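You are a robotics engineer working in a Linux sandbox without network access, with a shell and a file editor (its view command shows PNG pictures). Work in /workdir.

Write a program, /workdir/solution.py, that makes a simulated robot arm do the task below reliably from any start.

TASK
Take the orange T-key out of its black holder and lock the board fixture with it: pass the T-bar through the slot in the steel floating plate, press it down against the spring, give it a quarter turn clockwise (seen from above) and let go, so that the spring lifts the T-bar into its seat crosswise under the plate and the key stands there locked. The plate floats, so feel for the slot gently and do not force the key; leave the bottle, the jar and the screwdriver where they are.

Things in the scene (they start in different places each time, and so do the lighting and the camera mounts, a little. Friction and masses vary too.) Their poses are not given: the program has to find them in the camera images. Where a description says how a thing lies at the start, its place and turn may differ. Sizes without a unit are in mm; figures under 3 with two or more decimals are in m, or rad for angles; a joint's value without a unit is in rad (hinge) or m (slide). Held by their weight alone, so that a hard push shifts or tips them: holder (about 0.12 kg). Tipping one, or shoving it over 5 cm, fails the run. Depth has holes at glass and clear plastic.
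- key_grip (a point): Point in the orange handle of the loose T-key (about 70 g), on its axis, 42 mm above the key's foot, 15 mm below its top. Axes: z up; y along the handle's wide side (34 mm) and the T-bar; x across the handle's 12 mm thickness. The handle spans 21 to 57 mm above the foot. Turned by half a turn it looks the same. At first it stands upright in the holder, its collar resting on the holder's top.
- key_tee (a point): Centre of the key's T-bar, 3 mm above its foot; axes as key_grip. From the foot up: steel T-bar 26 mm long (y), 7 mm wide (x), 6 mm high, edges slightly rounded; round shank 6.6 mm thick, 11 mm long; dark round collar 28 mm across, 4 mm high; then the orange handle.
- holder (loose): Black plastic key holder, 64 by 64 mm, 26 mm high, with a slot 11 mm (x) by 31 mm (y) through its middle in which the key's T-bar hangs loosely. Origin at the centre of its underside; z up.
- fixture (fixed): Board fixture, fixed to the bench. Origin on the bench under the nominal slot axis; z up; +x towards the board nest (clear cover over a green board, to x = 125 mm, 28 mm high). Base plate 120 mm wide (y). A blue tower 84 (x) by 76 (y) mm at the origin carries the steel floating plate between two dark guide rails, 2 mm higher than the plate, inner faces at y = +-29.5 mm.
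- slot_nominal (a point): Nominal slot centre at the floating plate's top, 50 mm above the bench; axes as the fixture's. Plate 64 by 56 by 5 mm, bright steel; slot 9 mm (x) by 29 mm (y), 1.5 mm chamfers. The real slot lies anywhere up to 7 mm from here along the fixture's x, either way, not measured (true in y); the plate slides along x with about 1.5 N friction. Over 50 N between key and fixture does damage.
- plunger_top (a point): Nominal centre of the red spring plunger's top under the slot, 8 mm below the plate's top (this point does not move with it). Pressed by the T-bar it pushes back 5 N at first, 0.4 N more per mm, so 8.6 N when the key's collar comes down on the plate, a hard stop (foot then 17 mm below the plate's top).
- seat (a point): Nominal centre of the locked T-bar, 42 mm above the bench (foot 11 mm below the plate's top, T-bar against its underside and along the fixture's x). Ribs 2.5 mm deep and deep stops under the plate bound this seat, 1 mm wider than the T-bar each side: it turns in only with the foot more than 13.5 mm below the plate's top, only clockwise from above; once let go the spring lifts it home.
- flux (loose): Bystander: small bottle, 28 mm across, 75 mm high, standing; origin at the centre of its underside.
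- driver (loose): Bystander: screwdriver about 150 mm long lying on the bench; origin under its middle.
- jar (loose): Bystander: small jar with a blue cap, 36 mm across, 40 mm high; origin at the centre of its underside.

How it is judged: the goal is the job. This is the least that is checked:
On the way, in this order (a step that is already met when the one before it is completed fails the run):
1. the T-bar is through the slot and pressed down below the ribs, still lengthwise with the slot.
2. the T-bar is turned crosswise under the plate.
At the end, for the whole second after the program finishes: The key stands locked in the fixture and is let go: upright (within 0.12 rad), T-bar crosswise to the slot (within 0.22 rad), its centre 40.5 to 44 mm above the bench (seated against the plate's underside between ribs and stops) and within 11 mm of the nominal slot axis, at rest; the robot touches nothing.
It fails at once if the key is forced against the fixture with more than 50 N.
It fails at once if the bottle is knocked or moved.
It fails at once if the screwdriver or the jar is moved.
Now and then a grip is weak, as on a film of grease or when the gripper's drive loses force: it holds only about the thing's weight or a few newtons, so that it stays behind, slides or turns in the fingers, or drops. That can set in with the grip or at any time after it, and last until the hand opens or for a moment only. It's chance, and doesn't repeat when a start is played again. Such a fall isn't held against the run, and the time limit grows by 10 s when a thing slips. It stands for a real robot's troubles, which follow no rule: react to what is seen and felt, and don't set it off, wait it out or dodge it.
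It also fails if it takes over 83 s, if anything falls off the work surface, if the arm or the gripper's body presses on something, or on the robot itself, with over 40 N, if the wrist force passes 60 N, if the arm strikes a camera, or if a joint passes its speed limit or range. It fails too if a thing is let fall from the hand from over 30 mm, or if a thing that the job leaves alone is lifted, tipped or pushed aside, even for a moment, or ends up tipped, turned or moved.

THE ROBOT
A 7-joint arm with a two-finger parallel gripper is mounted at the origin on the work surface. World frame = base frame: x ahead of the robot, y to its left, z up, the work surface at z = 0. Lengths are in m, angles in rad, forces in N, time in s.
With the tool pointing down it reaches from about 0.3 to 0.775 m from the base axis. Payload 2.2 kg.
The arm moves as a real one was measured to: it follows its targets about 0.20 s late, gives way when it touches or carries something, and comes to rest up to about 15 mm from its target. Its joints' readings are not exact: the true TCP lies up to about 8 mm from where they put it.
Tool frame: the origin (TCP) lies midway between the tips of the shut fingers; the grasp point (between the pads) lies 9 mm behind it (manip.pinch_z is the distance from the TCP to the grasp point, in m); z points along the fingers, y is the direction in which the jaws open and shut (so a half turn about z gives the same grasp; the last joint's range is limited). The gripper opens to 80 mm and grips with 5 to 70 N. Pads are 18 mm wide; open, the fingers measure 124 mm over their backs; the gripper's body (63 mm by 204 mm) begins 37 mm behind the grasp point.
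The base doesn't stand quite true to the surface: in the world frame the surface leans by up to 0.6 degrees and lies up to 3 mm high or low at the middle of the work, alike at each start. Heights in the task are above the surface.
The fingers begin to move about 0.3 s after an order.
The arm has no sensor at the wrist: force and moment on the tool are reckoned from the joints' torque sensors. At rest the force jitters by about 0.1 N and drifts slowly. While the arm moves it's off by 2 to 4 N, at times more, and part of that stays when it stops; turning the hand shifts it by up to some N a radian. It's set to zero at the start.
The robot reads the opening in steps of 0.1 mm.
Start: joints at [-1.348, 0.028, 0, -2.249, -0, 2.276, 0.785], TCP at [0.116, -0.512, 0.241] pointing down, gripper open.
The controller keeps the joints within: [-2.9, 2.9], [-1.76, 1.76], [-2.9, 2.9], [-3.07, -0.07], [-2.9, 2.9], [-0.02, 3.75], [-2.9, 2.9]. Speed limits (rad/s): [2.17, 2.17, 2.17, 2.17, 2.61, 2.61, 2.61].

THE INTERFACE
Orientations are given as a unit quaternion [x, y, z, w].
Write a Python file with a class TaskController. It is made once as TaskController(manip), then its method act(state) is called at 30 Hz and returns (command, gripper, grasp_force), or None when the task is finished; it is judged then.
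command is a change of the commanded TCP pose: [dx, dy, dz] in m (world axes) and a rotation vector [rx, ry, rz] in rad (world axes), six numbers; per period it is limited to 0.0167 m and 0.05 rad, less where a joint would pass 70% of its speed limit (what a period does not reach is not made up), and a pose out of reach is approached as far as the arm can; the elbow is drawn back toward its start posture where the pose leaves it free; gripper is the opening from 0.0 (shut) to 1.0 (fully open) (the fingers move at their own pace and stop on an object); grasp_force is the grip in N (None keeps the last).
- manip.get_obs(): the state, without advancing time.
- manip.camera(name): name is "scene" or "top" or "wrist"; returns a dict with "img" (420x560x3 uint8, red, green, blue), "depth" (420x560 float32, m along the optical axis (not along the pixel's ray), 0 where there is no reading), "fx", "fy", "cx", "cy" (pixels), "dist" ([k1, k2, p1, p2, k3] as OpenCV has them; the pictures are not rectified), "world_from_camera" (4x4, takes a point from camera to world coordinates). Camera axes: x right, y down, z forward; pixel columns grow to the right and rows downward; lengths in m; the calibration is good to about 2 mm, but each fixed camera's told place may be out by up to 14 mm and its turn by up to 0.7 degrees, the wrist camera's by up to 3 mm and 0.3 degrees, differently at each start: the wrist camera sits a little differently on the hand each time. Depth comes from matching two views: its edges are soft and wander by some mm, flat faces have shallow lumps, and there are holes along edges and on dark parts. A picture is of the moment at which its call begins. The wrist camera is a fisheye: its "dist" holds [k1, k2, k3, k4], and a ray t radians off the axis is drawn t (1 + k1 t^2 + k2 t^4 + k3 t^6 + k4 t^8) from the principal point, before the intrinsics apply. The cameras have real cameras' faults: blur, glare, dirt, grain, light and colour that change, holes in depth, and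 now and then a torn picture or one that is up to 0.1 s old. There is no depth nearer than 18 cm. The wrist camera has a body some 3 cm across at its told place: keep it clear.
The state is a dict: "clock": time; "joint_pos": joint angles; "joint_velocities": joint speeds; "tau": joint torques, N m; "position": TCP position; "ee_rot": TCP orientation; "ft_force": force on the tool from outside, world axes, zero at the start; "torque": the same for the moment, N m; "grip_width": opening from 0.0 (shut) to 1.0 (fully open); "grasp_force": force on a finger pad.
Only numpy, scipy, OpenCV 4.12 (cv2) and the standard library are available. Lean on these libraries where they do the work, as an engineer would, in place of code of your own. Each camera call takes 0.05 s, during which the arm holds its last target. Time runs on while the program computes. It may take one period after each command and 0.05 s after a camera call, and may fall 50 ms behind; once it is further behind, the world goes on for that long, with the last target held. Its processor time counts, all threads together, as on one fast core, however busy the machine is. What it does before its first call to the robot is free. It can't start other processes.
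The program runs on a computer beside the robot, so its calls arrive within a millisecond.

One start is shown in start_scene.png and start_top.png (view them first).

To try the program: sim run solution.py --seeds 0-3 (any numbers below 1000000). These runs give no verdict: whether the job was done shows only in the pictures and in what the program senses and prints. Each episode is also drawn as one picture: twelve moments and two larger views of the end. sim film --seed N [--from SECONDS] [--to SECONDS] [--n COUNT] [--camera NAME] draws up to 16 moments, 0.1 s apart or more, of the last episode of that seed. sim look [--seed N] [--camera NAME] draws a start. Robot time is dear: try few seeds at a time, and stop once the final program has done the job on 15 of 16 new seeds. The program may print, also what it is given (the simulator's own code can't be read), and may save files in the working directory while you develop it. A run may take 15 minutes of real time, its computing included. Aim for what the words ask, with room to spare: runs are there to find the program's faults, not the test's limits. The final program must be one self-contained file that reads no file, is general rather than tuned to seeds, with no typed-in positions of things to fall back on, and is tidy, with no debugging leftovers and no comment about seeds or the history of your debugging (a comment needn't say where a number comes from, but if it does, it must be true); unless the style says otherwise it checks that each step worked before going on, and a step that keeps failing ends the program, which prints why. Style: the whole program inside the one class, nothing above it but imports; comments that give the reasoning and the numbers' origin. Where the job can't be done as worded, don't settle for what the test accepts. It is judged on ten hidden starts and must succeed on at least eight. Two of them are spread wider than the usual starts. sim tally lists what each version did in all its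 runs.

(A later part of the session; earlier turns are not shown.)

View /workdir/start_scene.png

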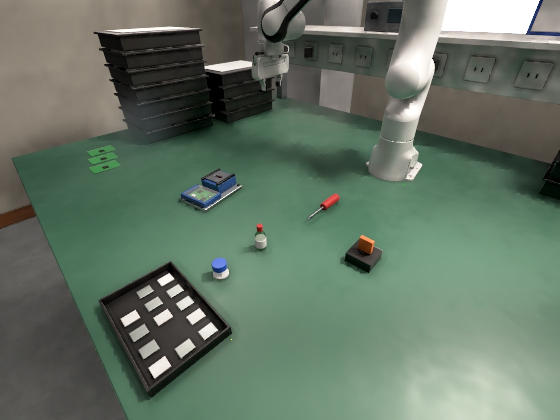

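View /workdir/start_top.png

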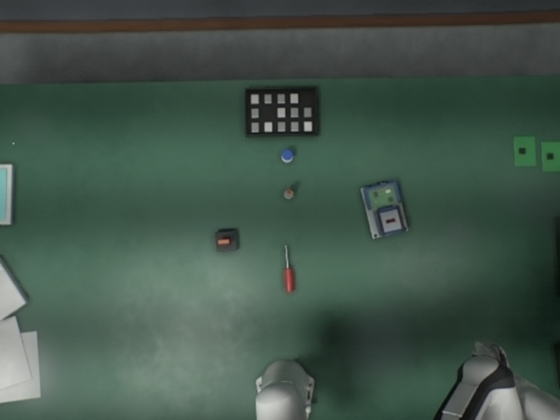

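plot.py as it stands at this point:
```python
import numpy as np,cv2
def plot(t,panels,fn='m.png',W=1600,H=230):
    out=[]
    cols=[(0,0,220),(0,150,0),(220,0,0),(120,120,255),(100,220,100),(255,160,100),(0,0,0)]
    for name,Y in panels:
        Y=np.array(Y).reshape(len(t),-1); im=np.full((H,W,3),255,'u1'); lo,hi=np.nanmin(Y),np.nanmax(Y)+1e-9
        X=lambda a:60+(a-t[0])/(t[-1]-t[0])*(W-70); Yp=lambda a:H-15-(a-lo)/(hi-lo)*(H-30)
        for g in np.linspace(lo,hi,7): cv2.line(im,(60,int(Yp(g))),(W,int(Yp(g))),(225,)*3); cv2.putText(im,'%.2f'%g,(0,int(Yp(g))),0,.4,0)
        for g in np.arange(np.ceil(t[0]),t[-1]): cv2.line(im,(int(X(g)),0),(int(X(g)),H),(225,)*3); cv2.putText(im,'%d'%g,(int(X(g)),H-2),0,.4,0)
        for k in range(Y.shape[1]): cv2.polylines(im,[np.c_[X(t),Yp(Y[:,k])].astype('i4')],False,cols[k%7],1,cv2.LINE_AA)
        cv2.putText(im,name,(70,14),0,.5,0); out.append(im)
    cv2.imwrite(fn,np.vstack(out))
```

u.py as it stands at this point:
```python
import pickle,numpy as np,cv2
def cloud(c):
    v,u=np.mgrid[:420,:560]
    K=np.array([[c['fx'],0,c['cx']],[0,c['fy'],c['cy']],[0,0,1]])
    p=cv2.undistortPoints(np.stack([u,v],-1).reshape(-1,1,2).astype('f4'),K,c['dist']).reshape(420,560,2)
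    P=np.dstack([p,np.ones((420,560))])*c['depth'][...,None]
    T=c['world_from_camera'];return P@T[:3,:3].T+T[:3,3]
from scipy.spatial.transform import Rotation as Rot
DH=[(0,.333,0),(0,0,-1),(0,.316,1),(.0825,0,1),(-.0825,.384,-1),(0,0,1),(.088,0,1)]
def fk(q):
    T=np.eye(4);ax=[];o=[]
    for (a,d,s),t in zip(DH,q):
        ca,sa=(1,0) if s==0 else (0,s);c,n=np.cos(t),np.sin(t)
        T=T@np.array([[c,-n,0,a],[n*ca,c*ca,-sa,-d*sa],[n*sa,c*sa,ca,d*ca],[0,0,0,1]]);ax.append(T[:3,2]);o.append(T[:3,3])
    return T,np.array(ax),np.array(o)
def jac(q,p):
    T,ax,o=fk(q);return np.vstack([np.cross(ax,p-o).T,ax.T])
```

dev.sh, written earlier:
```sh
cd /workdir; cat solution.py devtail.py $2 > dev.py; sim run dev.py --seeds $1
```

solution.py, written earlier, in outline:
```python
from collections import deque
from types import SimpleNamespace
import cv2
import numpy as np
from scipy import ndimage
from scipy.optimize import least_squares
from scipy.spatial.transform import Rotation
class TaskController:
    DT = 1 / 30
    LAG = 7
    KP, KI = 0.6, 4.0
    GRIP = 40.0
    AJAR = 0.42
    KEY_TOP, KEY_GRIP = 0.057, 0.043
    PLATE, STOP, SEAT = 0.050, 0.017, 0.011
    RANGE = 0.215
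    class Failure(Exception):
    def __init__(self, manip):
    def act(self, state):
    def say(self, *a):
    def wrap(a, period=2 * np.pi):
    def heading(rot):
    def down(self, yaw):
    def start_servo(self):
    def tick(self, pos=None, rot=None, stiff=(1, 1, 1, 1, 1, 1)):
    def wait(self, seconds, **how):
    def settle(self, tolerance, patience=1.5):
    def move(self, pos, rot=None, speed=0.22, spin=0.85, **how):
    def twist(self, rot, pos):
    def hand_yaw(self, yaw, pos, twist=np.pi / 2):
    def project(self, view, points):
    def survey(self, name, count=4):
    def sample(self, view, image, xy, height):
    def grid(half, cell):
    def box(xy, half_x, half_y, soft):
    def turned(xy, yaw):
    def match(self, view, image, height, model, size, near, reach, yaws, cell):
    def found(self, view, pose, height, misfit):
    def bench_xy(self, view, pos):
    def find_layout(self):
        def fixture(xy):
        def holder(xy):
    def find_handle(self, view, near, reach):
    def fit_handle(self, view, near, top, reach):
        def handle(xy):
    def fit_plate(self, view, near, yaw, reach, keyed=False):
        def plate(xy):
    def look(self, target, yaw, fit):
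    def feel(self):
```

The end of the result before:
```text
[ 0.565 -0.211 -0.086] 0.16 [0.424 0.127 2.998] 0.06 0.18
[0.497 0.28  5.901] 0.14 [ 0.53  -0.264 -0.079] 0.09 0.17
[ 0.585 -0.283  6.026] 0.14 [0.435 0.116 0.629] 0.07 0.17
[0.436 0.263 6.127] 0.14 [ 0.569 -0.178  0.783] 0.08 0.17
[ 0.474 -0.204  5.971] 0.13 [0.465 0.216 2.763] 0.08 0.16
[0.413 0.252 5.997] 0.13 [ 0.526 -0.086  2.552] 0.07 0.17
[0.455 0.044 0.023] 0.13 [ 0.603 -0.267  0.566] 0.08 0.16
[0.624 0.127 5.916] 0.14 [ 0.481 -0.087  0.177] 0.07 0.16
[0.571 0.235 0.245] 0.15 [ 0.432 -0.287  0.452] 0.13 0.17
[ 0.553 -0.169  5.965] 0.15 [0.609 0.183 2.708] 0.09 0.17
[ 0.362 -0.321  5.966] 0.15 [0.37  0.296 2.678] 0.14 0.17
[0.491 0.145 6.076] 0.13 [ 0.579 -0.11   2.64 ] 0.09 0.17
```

```bash
cd /workdir; time bash dev.sh 1-2
```

```text
seed 1: ran (37.93 s, 0.22 s of it while the program computed)
  peaks (forces smoothed over 0.04 s; joint_speed as a share of its limit): {'wrist_N': 19.54, 'joint_speed': 0.49}
  printed:
    0.0 layout [0.5483 0.2418 0.3402] 0.1588 [ 0.5115 -0.2341  3.0096] 0.1009
    3.1 look [ 0.5266 -0.2572  0.0743] 2.9766 0.06594976 0.1095 [-0.0152 -0.0098  0.    ]
    5.1 look [ 0.5266 -0.2578  0.0742] 2.9881 0.06606909 0.093 [-0.0157 -0.0094  0.    ]
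    8.5 look [ 0.5225 -0.2608  0.0726] 2.9889 0.06600239 0.0998 [-0.0201 -0.0088  0.    ]
    8.7 eye [-0.0001  0.0036  0.    ]
    12.1 at grasp [-0.0005  0.0007  0.0011  0.003  -0.0011  0.0008]
    13.1 grip 11.7704 39.9919 [-0.     -0.      0.0331]
    18.1 look [0.5726 0.2277 0.0562] 0.3777 0.04996362 0.149 [-0.0046 -0.0176  0.    ]
    19.6 look [0.5731 0.2276 0.0563] 0.3792 0.049990557 0.1518 [-0.0045 -0.0181  0.    ]
    22.9 over slot [-0.001  -0.      0.0007  0.0026  0.0042 -0.0006]
    24.9 in 0.0062 [ 0.0009  0.0003 -0.0078  0.0008 -0.0025  0.    ] 0.5007
    27.1 pressed 0.0177 [-0.0014 -0.0009 -0.0334 -0.002   0.0043 -0.0001] 14.1923
    30.4 turned 0.0178 [ 0.001  -0.001  -0.0332 -0.0013 -0.0044  0.0061] 18.6796
    32.6 eased 0.0113 [ 0.0001 -0.0008 -0.0024 -0.0002  0.0005 -0.0006] -0.0339
    36.3 look [0.5777 0.2287 0.1037] 1.9289 0.09606135 0.1088 [-0.0008 -0.016   0.    ]
    36.6 end 0.0460281 -0.0234 [ 0.0007 -0.0005] [ 0.0039 -0.0002] 0.2033
    log 60074
seed 2: ran (28.16 s, 0.21 s of it while the program computed)
  peaks (forces smoothed over 0.04 s; joint_speed as a share of its limit): {'wrist_N': 8.64, 'joint_speed': 0.5}
  printed:
    0.0 layout [ 0.5819 -0.1829  5.9634] 0.1424 [0.467  0.3158 2.968 ] 0.1086
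    6.5 look [0.4612 0.3215 0.072 ] 2.9744 0.066198446 0.1025 [ 0.0033 -0.0156  0.    ]
    7.9 look [0.4611 0.322  0.072 ] 2.9659 0.06618785 0.0985 [ 0.0031 -0.0155  0.    ]
    10.7 look [0.4622 0.3199 0.0717] 2.9663 0.066198274 0.1066 [ 0.0016 -0.0201  0.    ]
    10.9 eye [0.0016 0.0003 0.    ]
    14.2 at grasp [-0.0003 -0.0001 -0.0006  0.0012  0.0024  0.0001]
    15.2 grip 11.7704 39.8059 [0.0004 0.     0.0344]
    20.9 look [ 0.582  -0.1928  0.0557] 5.9787 0.050109193 0.1477 [-0.0176 -0.015   0.    ]
    22.1 look [ 0.5818 -0.1931  0.0554] 5.9744 0.050101727 0.1528 [-0.0178 -0.0143  0.    ]
    25.3 over slot [-0.0015  0.0001  0.0009 -0.0002  0.0017 -0.0008]
    Giving up: missed at -0.006615108139087884
    log 32543
seed 1 drawn, picture: /workdir/pics/film_17_1.png
seed 2 drawn, picture: /workdir/pics/film_17_2.png
2 run

real	0m32.566s
user	0m0.031s
sys	0m0.004s
```

```bash
cd /workdir; cat > pl.py <<'E'
import sys,pickle
from plot import *
from scipy.spatial.transform import Rotation as R
log,pics=pickle.load(open(f'd/r{sys.argv[1]}.pkl','rb'));a,b=float(sys.argv[2]),float(sys.argv[3])
log=[l for l in log if a<=l[0]['clock']<=b]
g=lambda k:np.array([l[0][k] for l in log]);t=g('clock');E=np.array([l[3] for l in log]);C=np.array([l[2] for l in log])
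plot(t,[('z',np.c_[g('position')[:,2],C[:,2]]*1e3),('err',(E[:,:3]*1e3).clip(-4,4)),('rerr',np.degrees(E[:,3:]).clip(-1.5,1.5)),('F',g('ft_force')),('M',g('torque')),('grip',np.c_[g('grip_width')*80,g('grasp_force')])],'a.png',H=200)
E
cat > sh.py <<'E'
import sys,pickle,cv2,numpy as np
log,pics=pickle.load(open(f'd/r{sys.argv[1]}.pkl','rb'));a,b=float(sys.argv[2]),float(sys.argv[3])
G={}
for n,t,d,st in pics:
    if n=='wrist' and a<=t<=b: G.setdefault(t,[]).append(d)
ims=[]
for t,ds in G.items():
    D=np.max([d['depth'] for d in ds],0);z=cv2.applyColorMap(np.clip((D-.17)/.12*255,0,255).astype('u1'),cv2.COLORMAP_JET);z[D==0]=0
    im=cv2.putText(ds[0]['img'][:,100:420,::-1].copy(),'%.1f'%t,(5,20),0,.6,(0,255,255));ims.append(np.vstack([im,z[:,100:420]]))
while len(ims)%6 and len(ims)>6: ims.append(ims[0]*0)
cv2.imwrite('m.png',np.vstack([np.hstack(ims[i:i+6]) for i in range(0,len(ims),6)]))
E
python3 pl.py 60074 8 37; python3 sh.py 32543 10 40
```

View /workdir/a.png

View /workdir/m.png

View /workdir/pics/film_17_2.png

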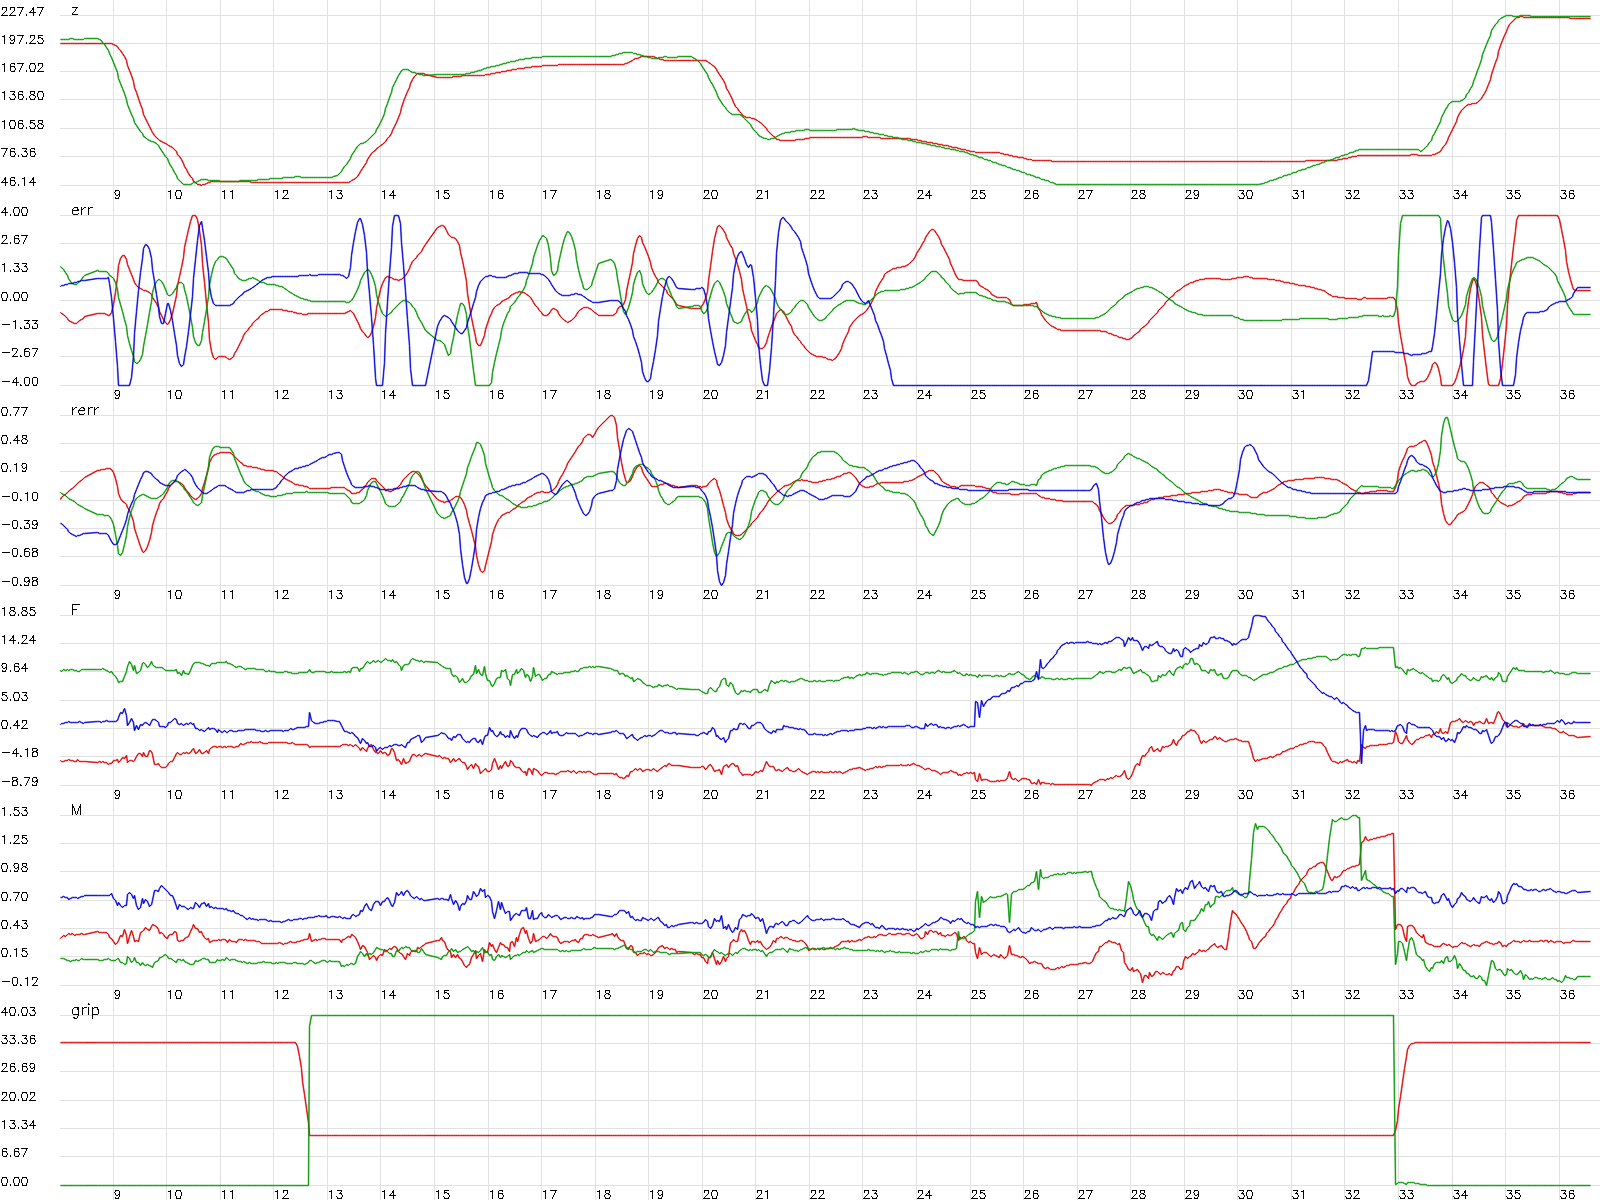

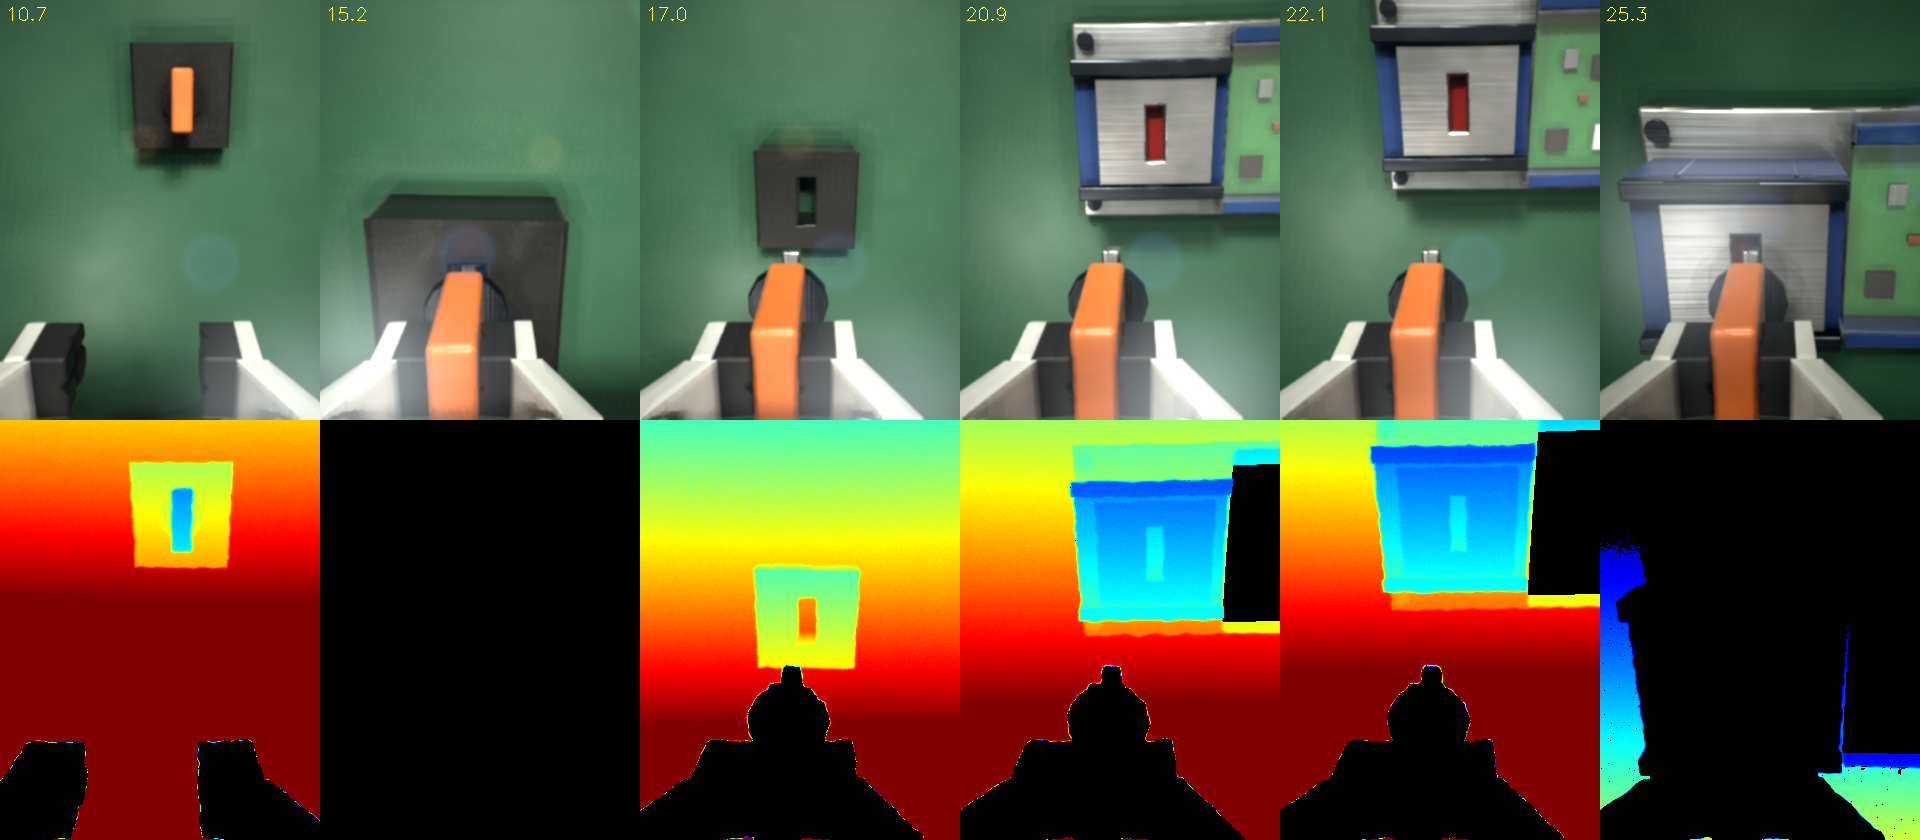

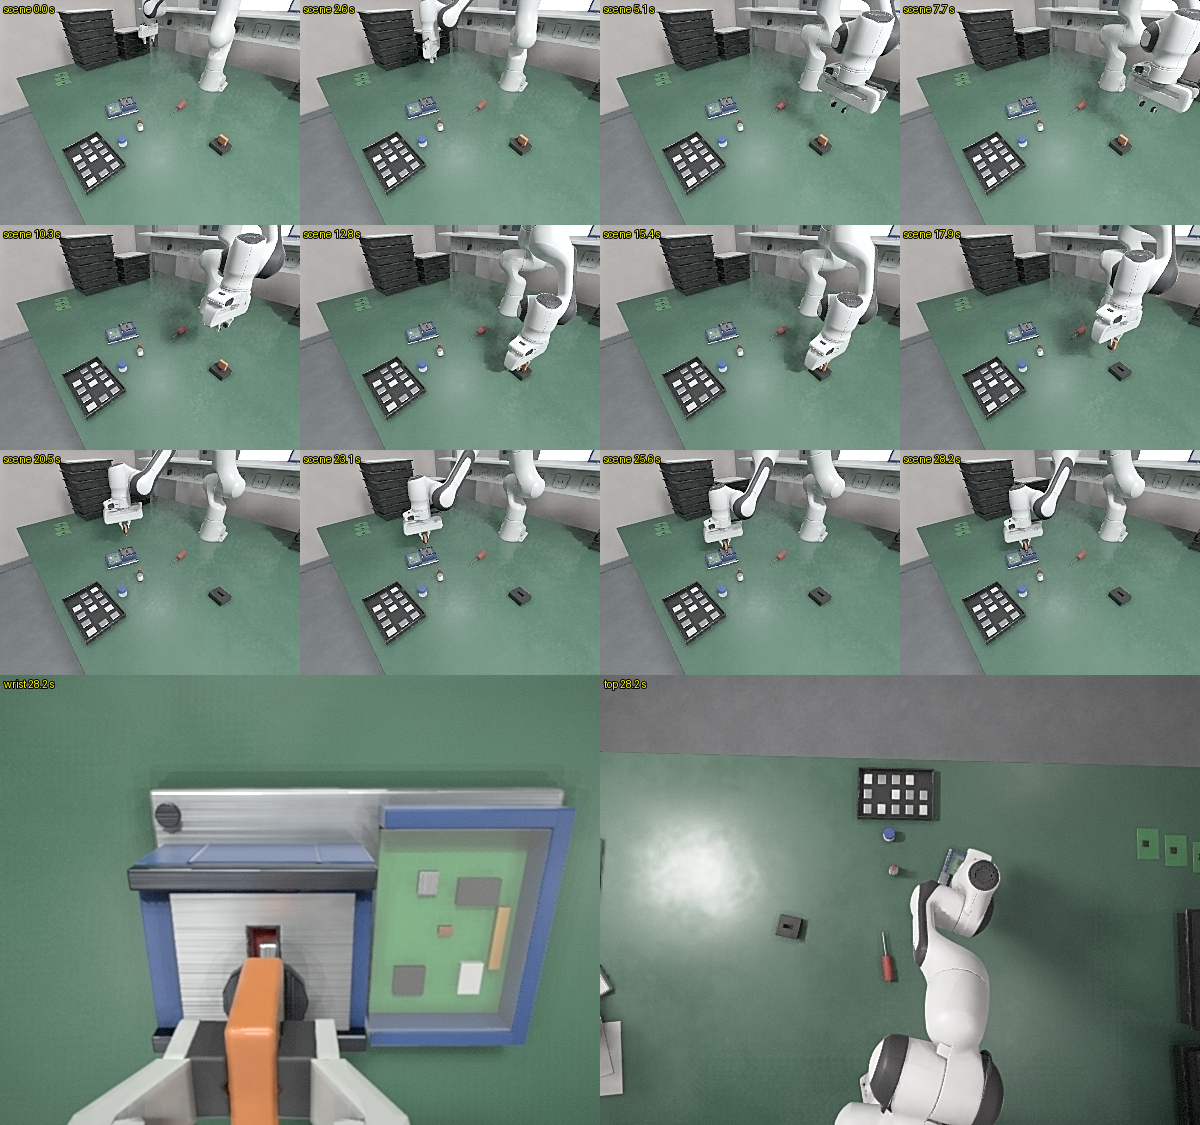

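```bash
cd /workdir; cat > id.py <<'E'
from u import *
from plot import *
log,_=pickle.load(open('d/p1_0.pkl','rb'))
t=np.array([l[0]['clock'] for l in log]);Q=np.array([l[0]['joint_pos'] for l in log]);V=np.gradient(Q,t,axis=0);A=np.gradient(V,t,axis=0)
Kq=np.diag([40,30,50,25,35,25,10.]);Kx=np.diag([400,400,400,15,15,15.])
Dq=np.diag([4,6,5,5,3,2,1.]);Dx=np.diag([37,37,37,2,2,2.])
for dl in (1,2,3):
  T=[];X=[]
  for i in range(len(log)):
    st=log[i][0];_,p,r=log[max(i-dl,0)]
    e=np.r_[p-st['position'],(Rot.from_quat(r)*Rot.from_quat(st['ee_rot']).inv()).as_rotvec()]
    dq=np.linalg.pinv(jac(Q[i],st['position']))@e
    fl=st['position']-Rot.from_quat(st['ee_rot']).apply([0,0,.1122]);J=jac(Q[i],fl)
    T.append((Kq+J.T@Kx@J)@dq-(Dq+J.T@Dx@J)@V[i])
  T=np.array(T)
  for j in (1,3,5,6):
    m=(abs(V[:,j])>.004)&(abs(V).max(1)<.5)&(t>5)
    X=np.c_[np.sign(V[m,j]),np.ones(m.sum()),V[m,j],A[m][:,[1,3,5]]];c=np.linalg.lstsq(X,T[m,j],rcond=None)[0];print(dl,j+1,c.round(2),(X@c-T[m,j]).std().round(2))
  if dl==2:
    m=t>17;plot(t[m],[(f'j{j+1}',np.c_[T[m,j].clip(-3,3),(V[m,j]*100).clip(-2,2)]) for j in range(7)],H=190)
E
python3 id.py
```

View /workdir/m.png

```text
1 2 [ 1.56 -1.    5.45  3.32 -1.33  0.15] 0.48
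1 4 [ 1.24  0.18  2.83 -1.66  2.14  0.24] 0.36
1 6 [ 0.59  0.05  1.03 -0.1   0.13  0.11] 0.04
1 7 [ 0.28  0.01  1.53  0.    0.03 -0.05] 0.11
2 2 [ 1.29 -0.93  3.63  2.74 -1.15 -0.  ] 0.24
2 4 [ 1.05  0.28  1.69 -1.35  1.63  0.28] 0.2
2 6 [ 0.59  0.04  0.81 -0.13  0.15  0.1 ] 0.02
2 7 [ 0.28  0.    1.07 -0.04  0.1   0.01] 0.06
3 2 [ 1.06 -0.86  1.49  2.27 -1.1  -0.2 ] 0.07
3 4 [ 0.85  0.37  0.5  -1.13  1.23  0.38] 0.14
3 6 [ 0.59  0.04  0.58 -0.17  0.17  0.11] 0.02
3 7 [ 0.28 -0.01  0.61 -0.09  0.16  0.07] 0.03
```

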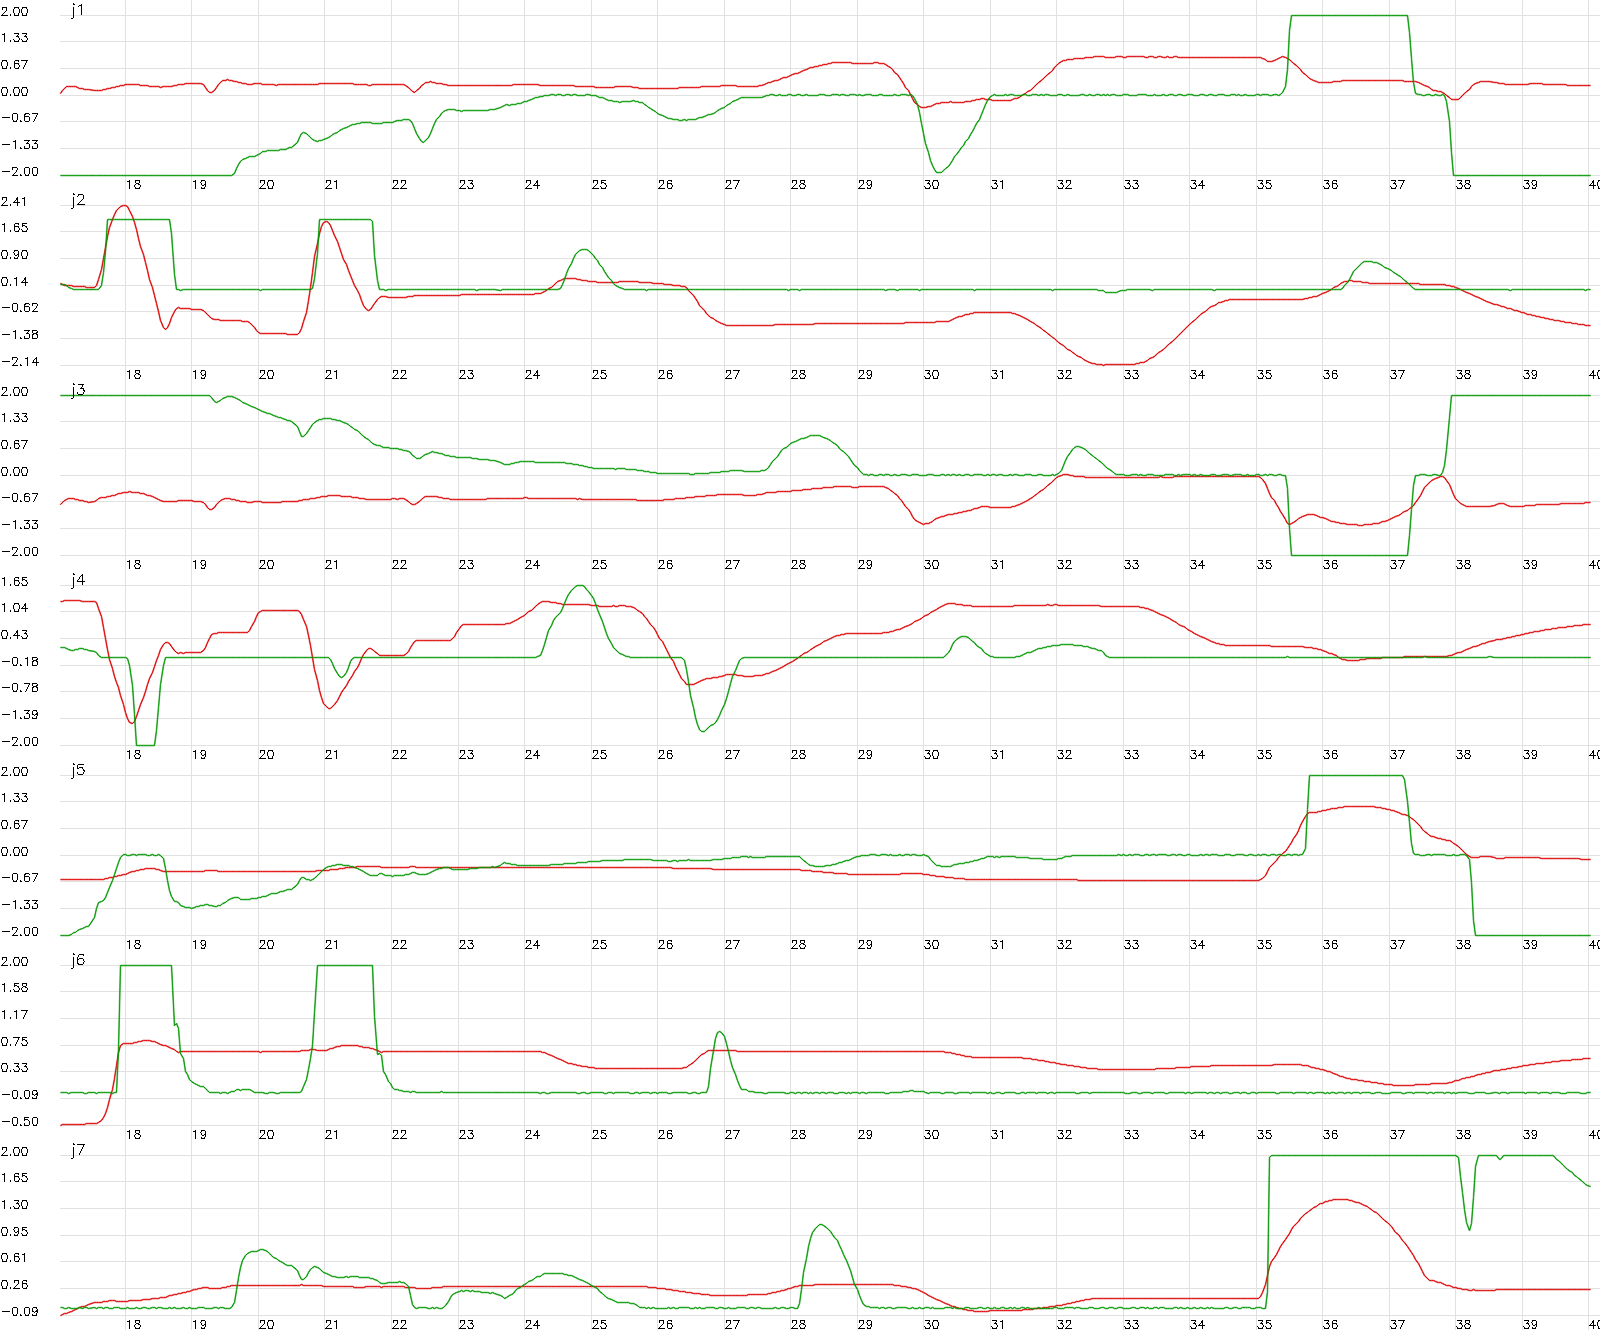

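```bash
cd /workdir; cat > sur.py <<'E'
from u import *
from collections import deque
Kq=np.diag([40,30,50,25,35,25,10.]);Kx=np.diag([400,400,400,15,15,15.])
Dq=np.diag([4,6,5,5,3,2,1.])+np.diag([1,1,.6,.4,.5,.5,.5]);Dx=np.diag([37,37,37,2,2,2.])
Q0=np.array([-1.348,0.028,0,-2.249,0,2.276,.785]);RZ=Rot.from_euler('z',-np.pi/4)
def pose(q):
    T,_,_=fk(q);return T[:3,3]+T[:3,2]*.2192,Rot.from_matrix(T[:3,:3])*RZ
class Arm:
    def __init__(s,q,rng):
        s.q=q.copy();s.v=np.zeros(7);s.qd=q.copy();s.p,s.R=pose(q);s.buf=deque([q.copy()]*20,20);s.t=0
        s.f=np.array([.6,1.05,.55,.85,.5,.59,.28])*rng.uniform(.8,1.25,7);s.g=np.array([0,.86,0,-.37,0,-.04,0])*rng.uniform(0,1.5)
    def state(s):
        p,R=pose(s.q);return dict(position=p,ee_rot=R.as_quat(),joint_pos=s.q.copy(),joint_velocities=s.v.copy(),clock=s.t)
    def step(s,c):
        s.p=s.p+c[:3];s.R=Rot.from_rotvec(c[3:])*s.R
        for k in range(2):
            p,R=pose(s.qd);J=jac(s.qd,p);Ji=np.linalg.pinv(J)
            s.qd=s.qd+Ji@np.r_[s.p-p,(s.R*R.inv()).as_rotvec()]+(k==0)*.02*(np.eye(7)-Ji@J)@(Q0-s.qd)
        T,ax,o=fk(s.q);fl=T[:3,3]+T[:3,2]*.107;J=jac(s.q,fl);K=Kq+J.T@Kx@J;D=Dq+J.T@Dx@J
        M=np.diag([.3,.3,.3,.3,.1,.1,.08])
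        for m,c,n in((3,o[2],2),(3,o[3],3),(3,(o[3]+o[4])/2,4),(2.2,o[5],5),(1.8,fl,7)):
            Jv=np.cross(ax,c-o).T;Jv[:,n:]=0;M=M+m*Jv.T@Jv
        h=1/180;A=M+h*D
        for k in range(6):
            s.buf.append(s.qd);b=M@s.v+h*(K@(s.buf[0]-s.q)+s.g);v=s.v.copy()
            for it in range(6):
                for j in range(7):
                    r=b[j]-A[j]@v+A[j,j]*v[j];v[j]=np.sign(r)*max(abs(r)-h*s.f[j],0)/A[j,j]
            s.v=v;s.q=s.q+h*v
        s.t+=1/30
def ik(p,R):
    q=Q0.copy();q[0]=np.arctan2(p[1],p[0]);q[6]=-.7
    for i in range(40):
        a,B=pose(q);J=jac(q,a);Ji=np.linalg.pinv(J);q+=.5*Ji@np.r_[p-a,(R*B.inv()).as_rotvec()]+(i<25)*.2*(np.eye(7)-Ji@J)@(Q0-q)
    return q
E
cat > tune.py <<'E'
from sur import *
from solution import TaskController as B
from multiprocessing import Pool
class C(B):
    def main(s):
        s.start_servo();s.level=Rot.identity();R=s.down(s.yaw);g=s.goal;up=np.array([0,0,1.])
        yield from s.move(g+R.apply([-.06,-.01,-.09]),R)
        yield from s.wait(.8)
        s.t0=s.state['clock']
        yield from s.move(g+up*s.H,R)
        s.E=[]
        while s.pos[2]>g[2]-.004:
            yield s.tick(s.ref_pos-up*s.V*s.DT)
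            if s.pos[2]<g[2]+.001: s.E.append(np.r_[(s.pos-g)[:2],s.error[3:]])
    def tick(s,pos=None,rot=None,stiff=1):
        if pos is not None: s.ref_pos=np.array(pos)
        if rot is not None: s.ref_rot=rot
        dp,dr=s.trail[0];s.trail.append((s.ref_pos,s.ref_rot))
        s.error=np.r_[dp-s.pos,(dr*s.rot.inv()).as_rotvec()]
        cap=np.repeat([s.CAP,s.CAP*5],3);e=np.clip(s.error,-cap,cap)
        s.bias=s.bias+s.KI*s.DT*e
        if s.BOOST:
            q=s.state['joint_pos'];J=jac(q,s.pos);eq=np.linalg.pinv(J)@e
            stuck=abs(q-getattr(s,'q0',q))<6e-5;s.q0=q
            s.bias=s.bias+s.BOOST*s.DT*J@(eq*stuck)
        push=s.bias+s.KP*np.clip(s.error,-2*cap,2*cap)
        mv=s.ref_pos+push[:3]-s.cmd_pos;tn=(Rot.from_rotvec(push[3:])*s.ref_rot*s.cmd_rot.inv()).as_rotvec()
        s.cmd_pos=s.cmd_pos+mv;s.cmd_rot=Rot.from_rotvec(tn)*s.cmd_rot
        return np.r_[mv,tn]
def trial(a):
    par,seed=a;rng=np.random.default_rng(seed);c=C(None);c.__dict__.update(par)
    c.goal=np.array([rng.uniform(.37,.63),rng.uniform(-.3,.3),.088]);c.yaw=np.pi/2+rng.uniform(-.35,.35);c.level=Rot.identity()
    arm=Arm(ik(np.array([.5,-np.sign(c.goal[1])*.2,.16]),c.down(1.5)),rng)
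    while (r:=c.act(arm.state())) is not None: arm.step(r[0])
    E=np.array(c.E);return np.linalg.norm(E[:,:2],axis=1).max()*1e3,np.degrees(np.linalg.norm(E[:,2:],axis=1).max()),c.state['clock']-c.t0
if __name__=='__main__':
  base=dict(KP=.6,KI=4,LAG=7,CAP=.004,BOOST=0,H=.025,V=.015)
  with Pool(4) as p:
    for d in ({},dict(LAG=8),dict(KI=2.5),dict(KP=1.0),dict(KP=1,LAG=8,KI=3),dict(KP=.3,KI=3,LAG=8),dict(CAP=.002,LAG=8),dict(CAP=.001,LAG=8,KI=5),dict(CAP=.002,LAG=8,KI=3,BOOST=5),dict(CAP=.002,LAG=8,H=.035),dict(CAP=.002,LAG=8,V=.01)):
        r=np.array(p.map(trial,[({**base,**d},s) for s in range(16)]));print(d,r.mean(0).round(2),r.max(0).round(2),flush=True)
E
export OMP_NUM_THREADS=1 OPENBLAS_NUM_THREADS=1; time python3 tune.py
```

```text
{} [1.83 0.14 3.03] [3.8  0.27 3.17]
{'LAG': 8} [1.95 0.13 3.09] [3.55 0.28 3.2 ]
{'KI': 2.5} [1.64 0.09 3.06] [2.76 0.21 3.1 ]
{'KP': 1.0} [2.07 0.22 3.07] [5.2  0.48 3.13]
{'KP': 1, 'LAG': 8, 'KI': 3} [1.6  0.13 3.08] [2.31 0.26 3.13]
{'KP': 0.3, 'KI': 3, 'LAG': 8} [1.82 0.13 3.07] [3.77 0.38 3.1 ]
{'CAP': 0.002, 'LAG': 8} [1.29 0.1  3.09] [3.   0.2  3.17]
{'CAP': 0.001, 'LAG': 8, 'KI': 5} [1.24 0.09 3.07] [2.24 0.22 3.13]
{'CAP': 0.002, 'LAG': 8, 'KI': 3, 'BOOST': 5} [0.86 0.19 3.11] [1.47 0.44 3.2 ]
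{'CAP': 0.002, 'LAG': 8, 'H': 0.035} [0.74 0.09 3.7 ] [1.68 0.17 3.77]
{'CAP': 0.002, 'LAG': 8, 'V': 0.01} [0.71 0.08 4.05] [1.51 0.17 4.13]

real	0m11.302s
user	0m43.188s
sys	0m0.100s
```

```bash
cd /workdir; export OMP_NUM_THREADS=1 OPENBLAS_NUM_THREADS=1; python3 - <<'E'
from tune import *
base=dict(KP=.6,KI=4,LAG=8,CAP=.002,BOOST=0,H=.035,V=.012)
with Pool(4) as p:
    for d in ({},dict(LAG=7),dict(LAG=9),dict(KI=3),dict(KI=5),dict(KP=1),dict(KP=1,KI=5),dict(KP=.3),dict(CAP=.001,KI=5,KP=.8),dict(CAP=.0015,KI=4.5,KP=.8),dict(KI=2.5,BOOST=5),dict(KI=2.5,BOOST=3,KP=.8),dict(KI=2.5,BOOST=8)):
        r=np.array(p.map(trial,[({**base,**d},s) for s in range(40)]));print(d,r.mean(0).round(2),r.max(0).round(2),flush=True)
E
```

```text
{} [0.5  0.06 4.37] [1.64 0.14 4.43]
{'LAG': 7} [0.52 0.07 4.34] [2.19 0.13 4.4 ]
{'LAG': 9} [0.65 0.06 4.4 ] [2.38 0.14 4.43]
{'KI': 3} [0.55 0.05 4.36] [2.57 0.14 4.4 ]
{'KI': 5} [0.76 0.12 4.38] [1.27 0.19 4.47]
{'KP': 1} [1.09 0.11 4.37] [2.23 0.21 4.47]
{'KP': 1, 'KI': 5} [1.59 0.17 4.36] [3.65 0.3  4.5 ]
{'KP': 0.3} [0.73 0.07 4.36] [2.56 0.2  4.43]
{'CAP': 0.001, 'KI': 5, 'KP': 0.8} [0.82 0.09 4.35] [1.8  0.26 4.43]
{'CAP': 0.0015, 'KI': 4.5, 'KP': 0.8} [0.79 0.09 4.36] [1.76 0.18 4.43]
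{'KI': 2.5, 'BOOST': 5} [0.43 0.09 4.38] [1.31 0.35 4.57]
{'KI': 2.5, 'BOOST': 3, 'KP': 0.8} [0.46 0.09 4.38] [1.11 0.24 4.5 ]
{'KI': 2.5, 'BOOST': 8} [0.67 0.12 4.36] [1.94 0.42 4.43]
```

```bash
cd /workdir; cat > sil.py <<'E'
import sys,pickle,time,itertools
from solution import *
from scipy.spatial import ConvexHull
class M:
    def __init__(s,d): s.d=d;s.i=0
    def camera(s,n): s.i+=1; return s.d[s.i%len(s.d)]
def block(x,y,z0,z1): return np.array(list(itertools.product((-x,x),(-y,y),(-z0,-z1))))
a=np.linspace(0,2*np.pi,24,endpoint=False)
PARTS=[block(.0128,.0033,.0002,.006),np.array([[.0139*np.cos(t),.0139*np.sin(t),-z] for t in a for z in(.017,.021)]),block(.0166,.0056,.0214,.057)]
def fit(c,view,foot,w):
    R=c.rot.as_matrix();eye=R.T@(view.eye-c.pos);rays=c.rays['wrist']@(R.T@view.axes).T
    flat=rays[...,:2]/rays[...,2:]
    at0=flat*-eye[2]+eye[:2]
    hole=(view.seen==0).astype('u1');hole=cv2.morphologyEx(hole,cv2.MORPH_OPEN,np.ones((3,3)))
    L,n=ndimage.label(hole);seed=np.unravel_index(np.linalg.norm(at0,axis=-1).argmin(),hole.shape);blob=L==L[seed]
    edge=blob&~ndimage.binary_erosion(blob)&(at0[...,0]>.0065)&(at0[...,0]<.05)&(abs(at0[...,1])<.02)
    pts=np.c_[flat[edge],np.ones(edge.sum())]
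    def res(p):
        r=Rotation.from_rotvec([0,p[3],0]);d=[]
        for P in PARTS:
            Q=r.apply(P)+p[:3]-eye;d.append((pts@ConvexHull(Q[:,:2]/Q[:,2:]).equations.T).max(1))
        return np.r_[np.min(d,0)*370,w*(p-np.r_[foot,0])/[.001,.003,.003,.03]]
    f=least_squares(res,np.r_[foot,0],x_scale=[1,1,1,40],loss='soft_l1')
    return f.x,f.fun[:-4],edge
if __name__=='__main__':
  out=[]
  for k,foot,sh in (('60074',[0,0,.0331],[-.0001,.0036,0]),('32543',[.0004,0,.0344],[.0016,.0003,0])):
    log,pics=pickle.load(open(f'd/r{k}.pkl','rb'));G={}
    for n,t,d,st in pics:
        if n=='wrist' and st['grip_width']<.2: G.setdefault(t,[st]).append(d)
    for t,(st,*ds) in G.items():
        if len(ds)<4: continue
        c=TaskController(M(ds));c.pos=st['position'];c.rot=Rotation.from_quat(st['ee_rot']);c.eye_shift=np.array(sh);v=c.survey('wrist')
        for w in (0,1):
          t0=time.time();x,r,e=fit(c,v,np.array(foot),w);print(k,round(t,1),w,(x*[1e3,1e3,1e3,57.3]).round(1),len(r),r.mean().round(2),r.std().round(2),round(time.time()-t0,2))
        im=ds[0]['img'][...,::-1].copy();im[e]=(0,255,255);out.append(cv2.resize(im[220:340,190:310],None,fx=4,fy=4,interpolation=0))
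  cv2.imwrite('m.png',np.vstack([np.hstack(out[:3]),np.hstack(out[3:6])]))
E
python3 sil.py
```

View /workdir/m.png

```text
60074 14.8 0 [ 3.   1.6 30.3 -4.9] 251 2.36 7.97 0.05
60074 14.8 1 [ 2.8  1.6 30.7 -4.8] 251 2.48 8.02 0.03
60074 18.1 0 [ 1.7  1.8 33.2 -0.2] 187 -0.11 0.85 0.02
60074 18.1 1 [ 1.7  1.8 33.3 -0.3] 187 -0.1 0.85 0.02
60074 19.6 0 [ 2.1  1.9 32.6 -1. ] 197 1.02 5.57 0.02
60074 19.6 1 [ 2.1  1.9 32.7 -1. ] 197 1.03 5.58 0.02
32543 17.0 0 [ 2.5  1.2 33.2 -1.7] 253 3.03 10.41 0.03
32543 17.0 1 [ 2.4  1.2 33.4 -1.6] 253 3.11 10.44 0.02
32543 20.9 0 [ 3.6  1.8 31.1 -1.7] 249 2.7 9.89 0.02
32543 20.9 1 [ 3.5  1.8 31.4 -1.7] 249 2.79 9.92 0.02
32543 22.1 0 [ 2.9  1.8 31.  -1.5] 242 2.78 10.0 0.03
32543 22.1 1 [ 2.8  1.8 31.3 -1.5] 242 2.87 10.03 0.02
```

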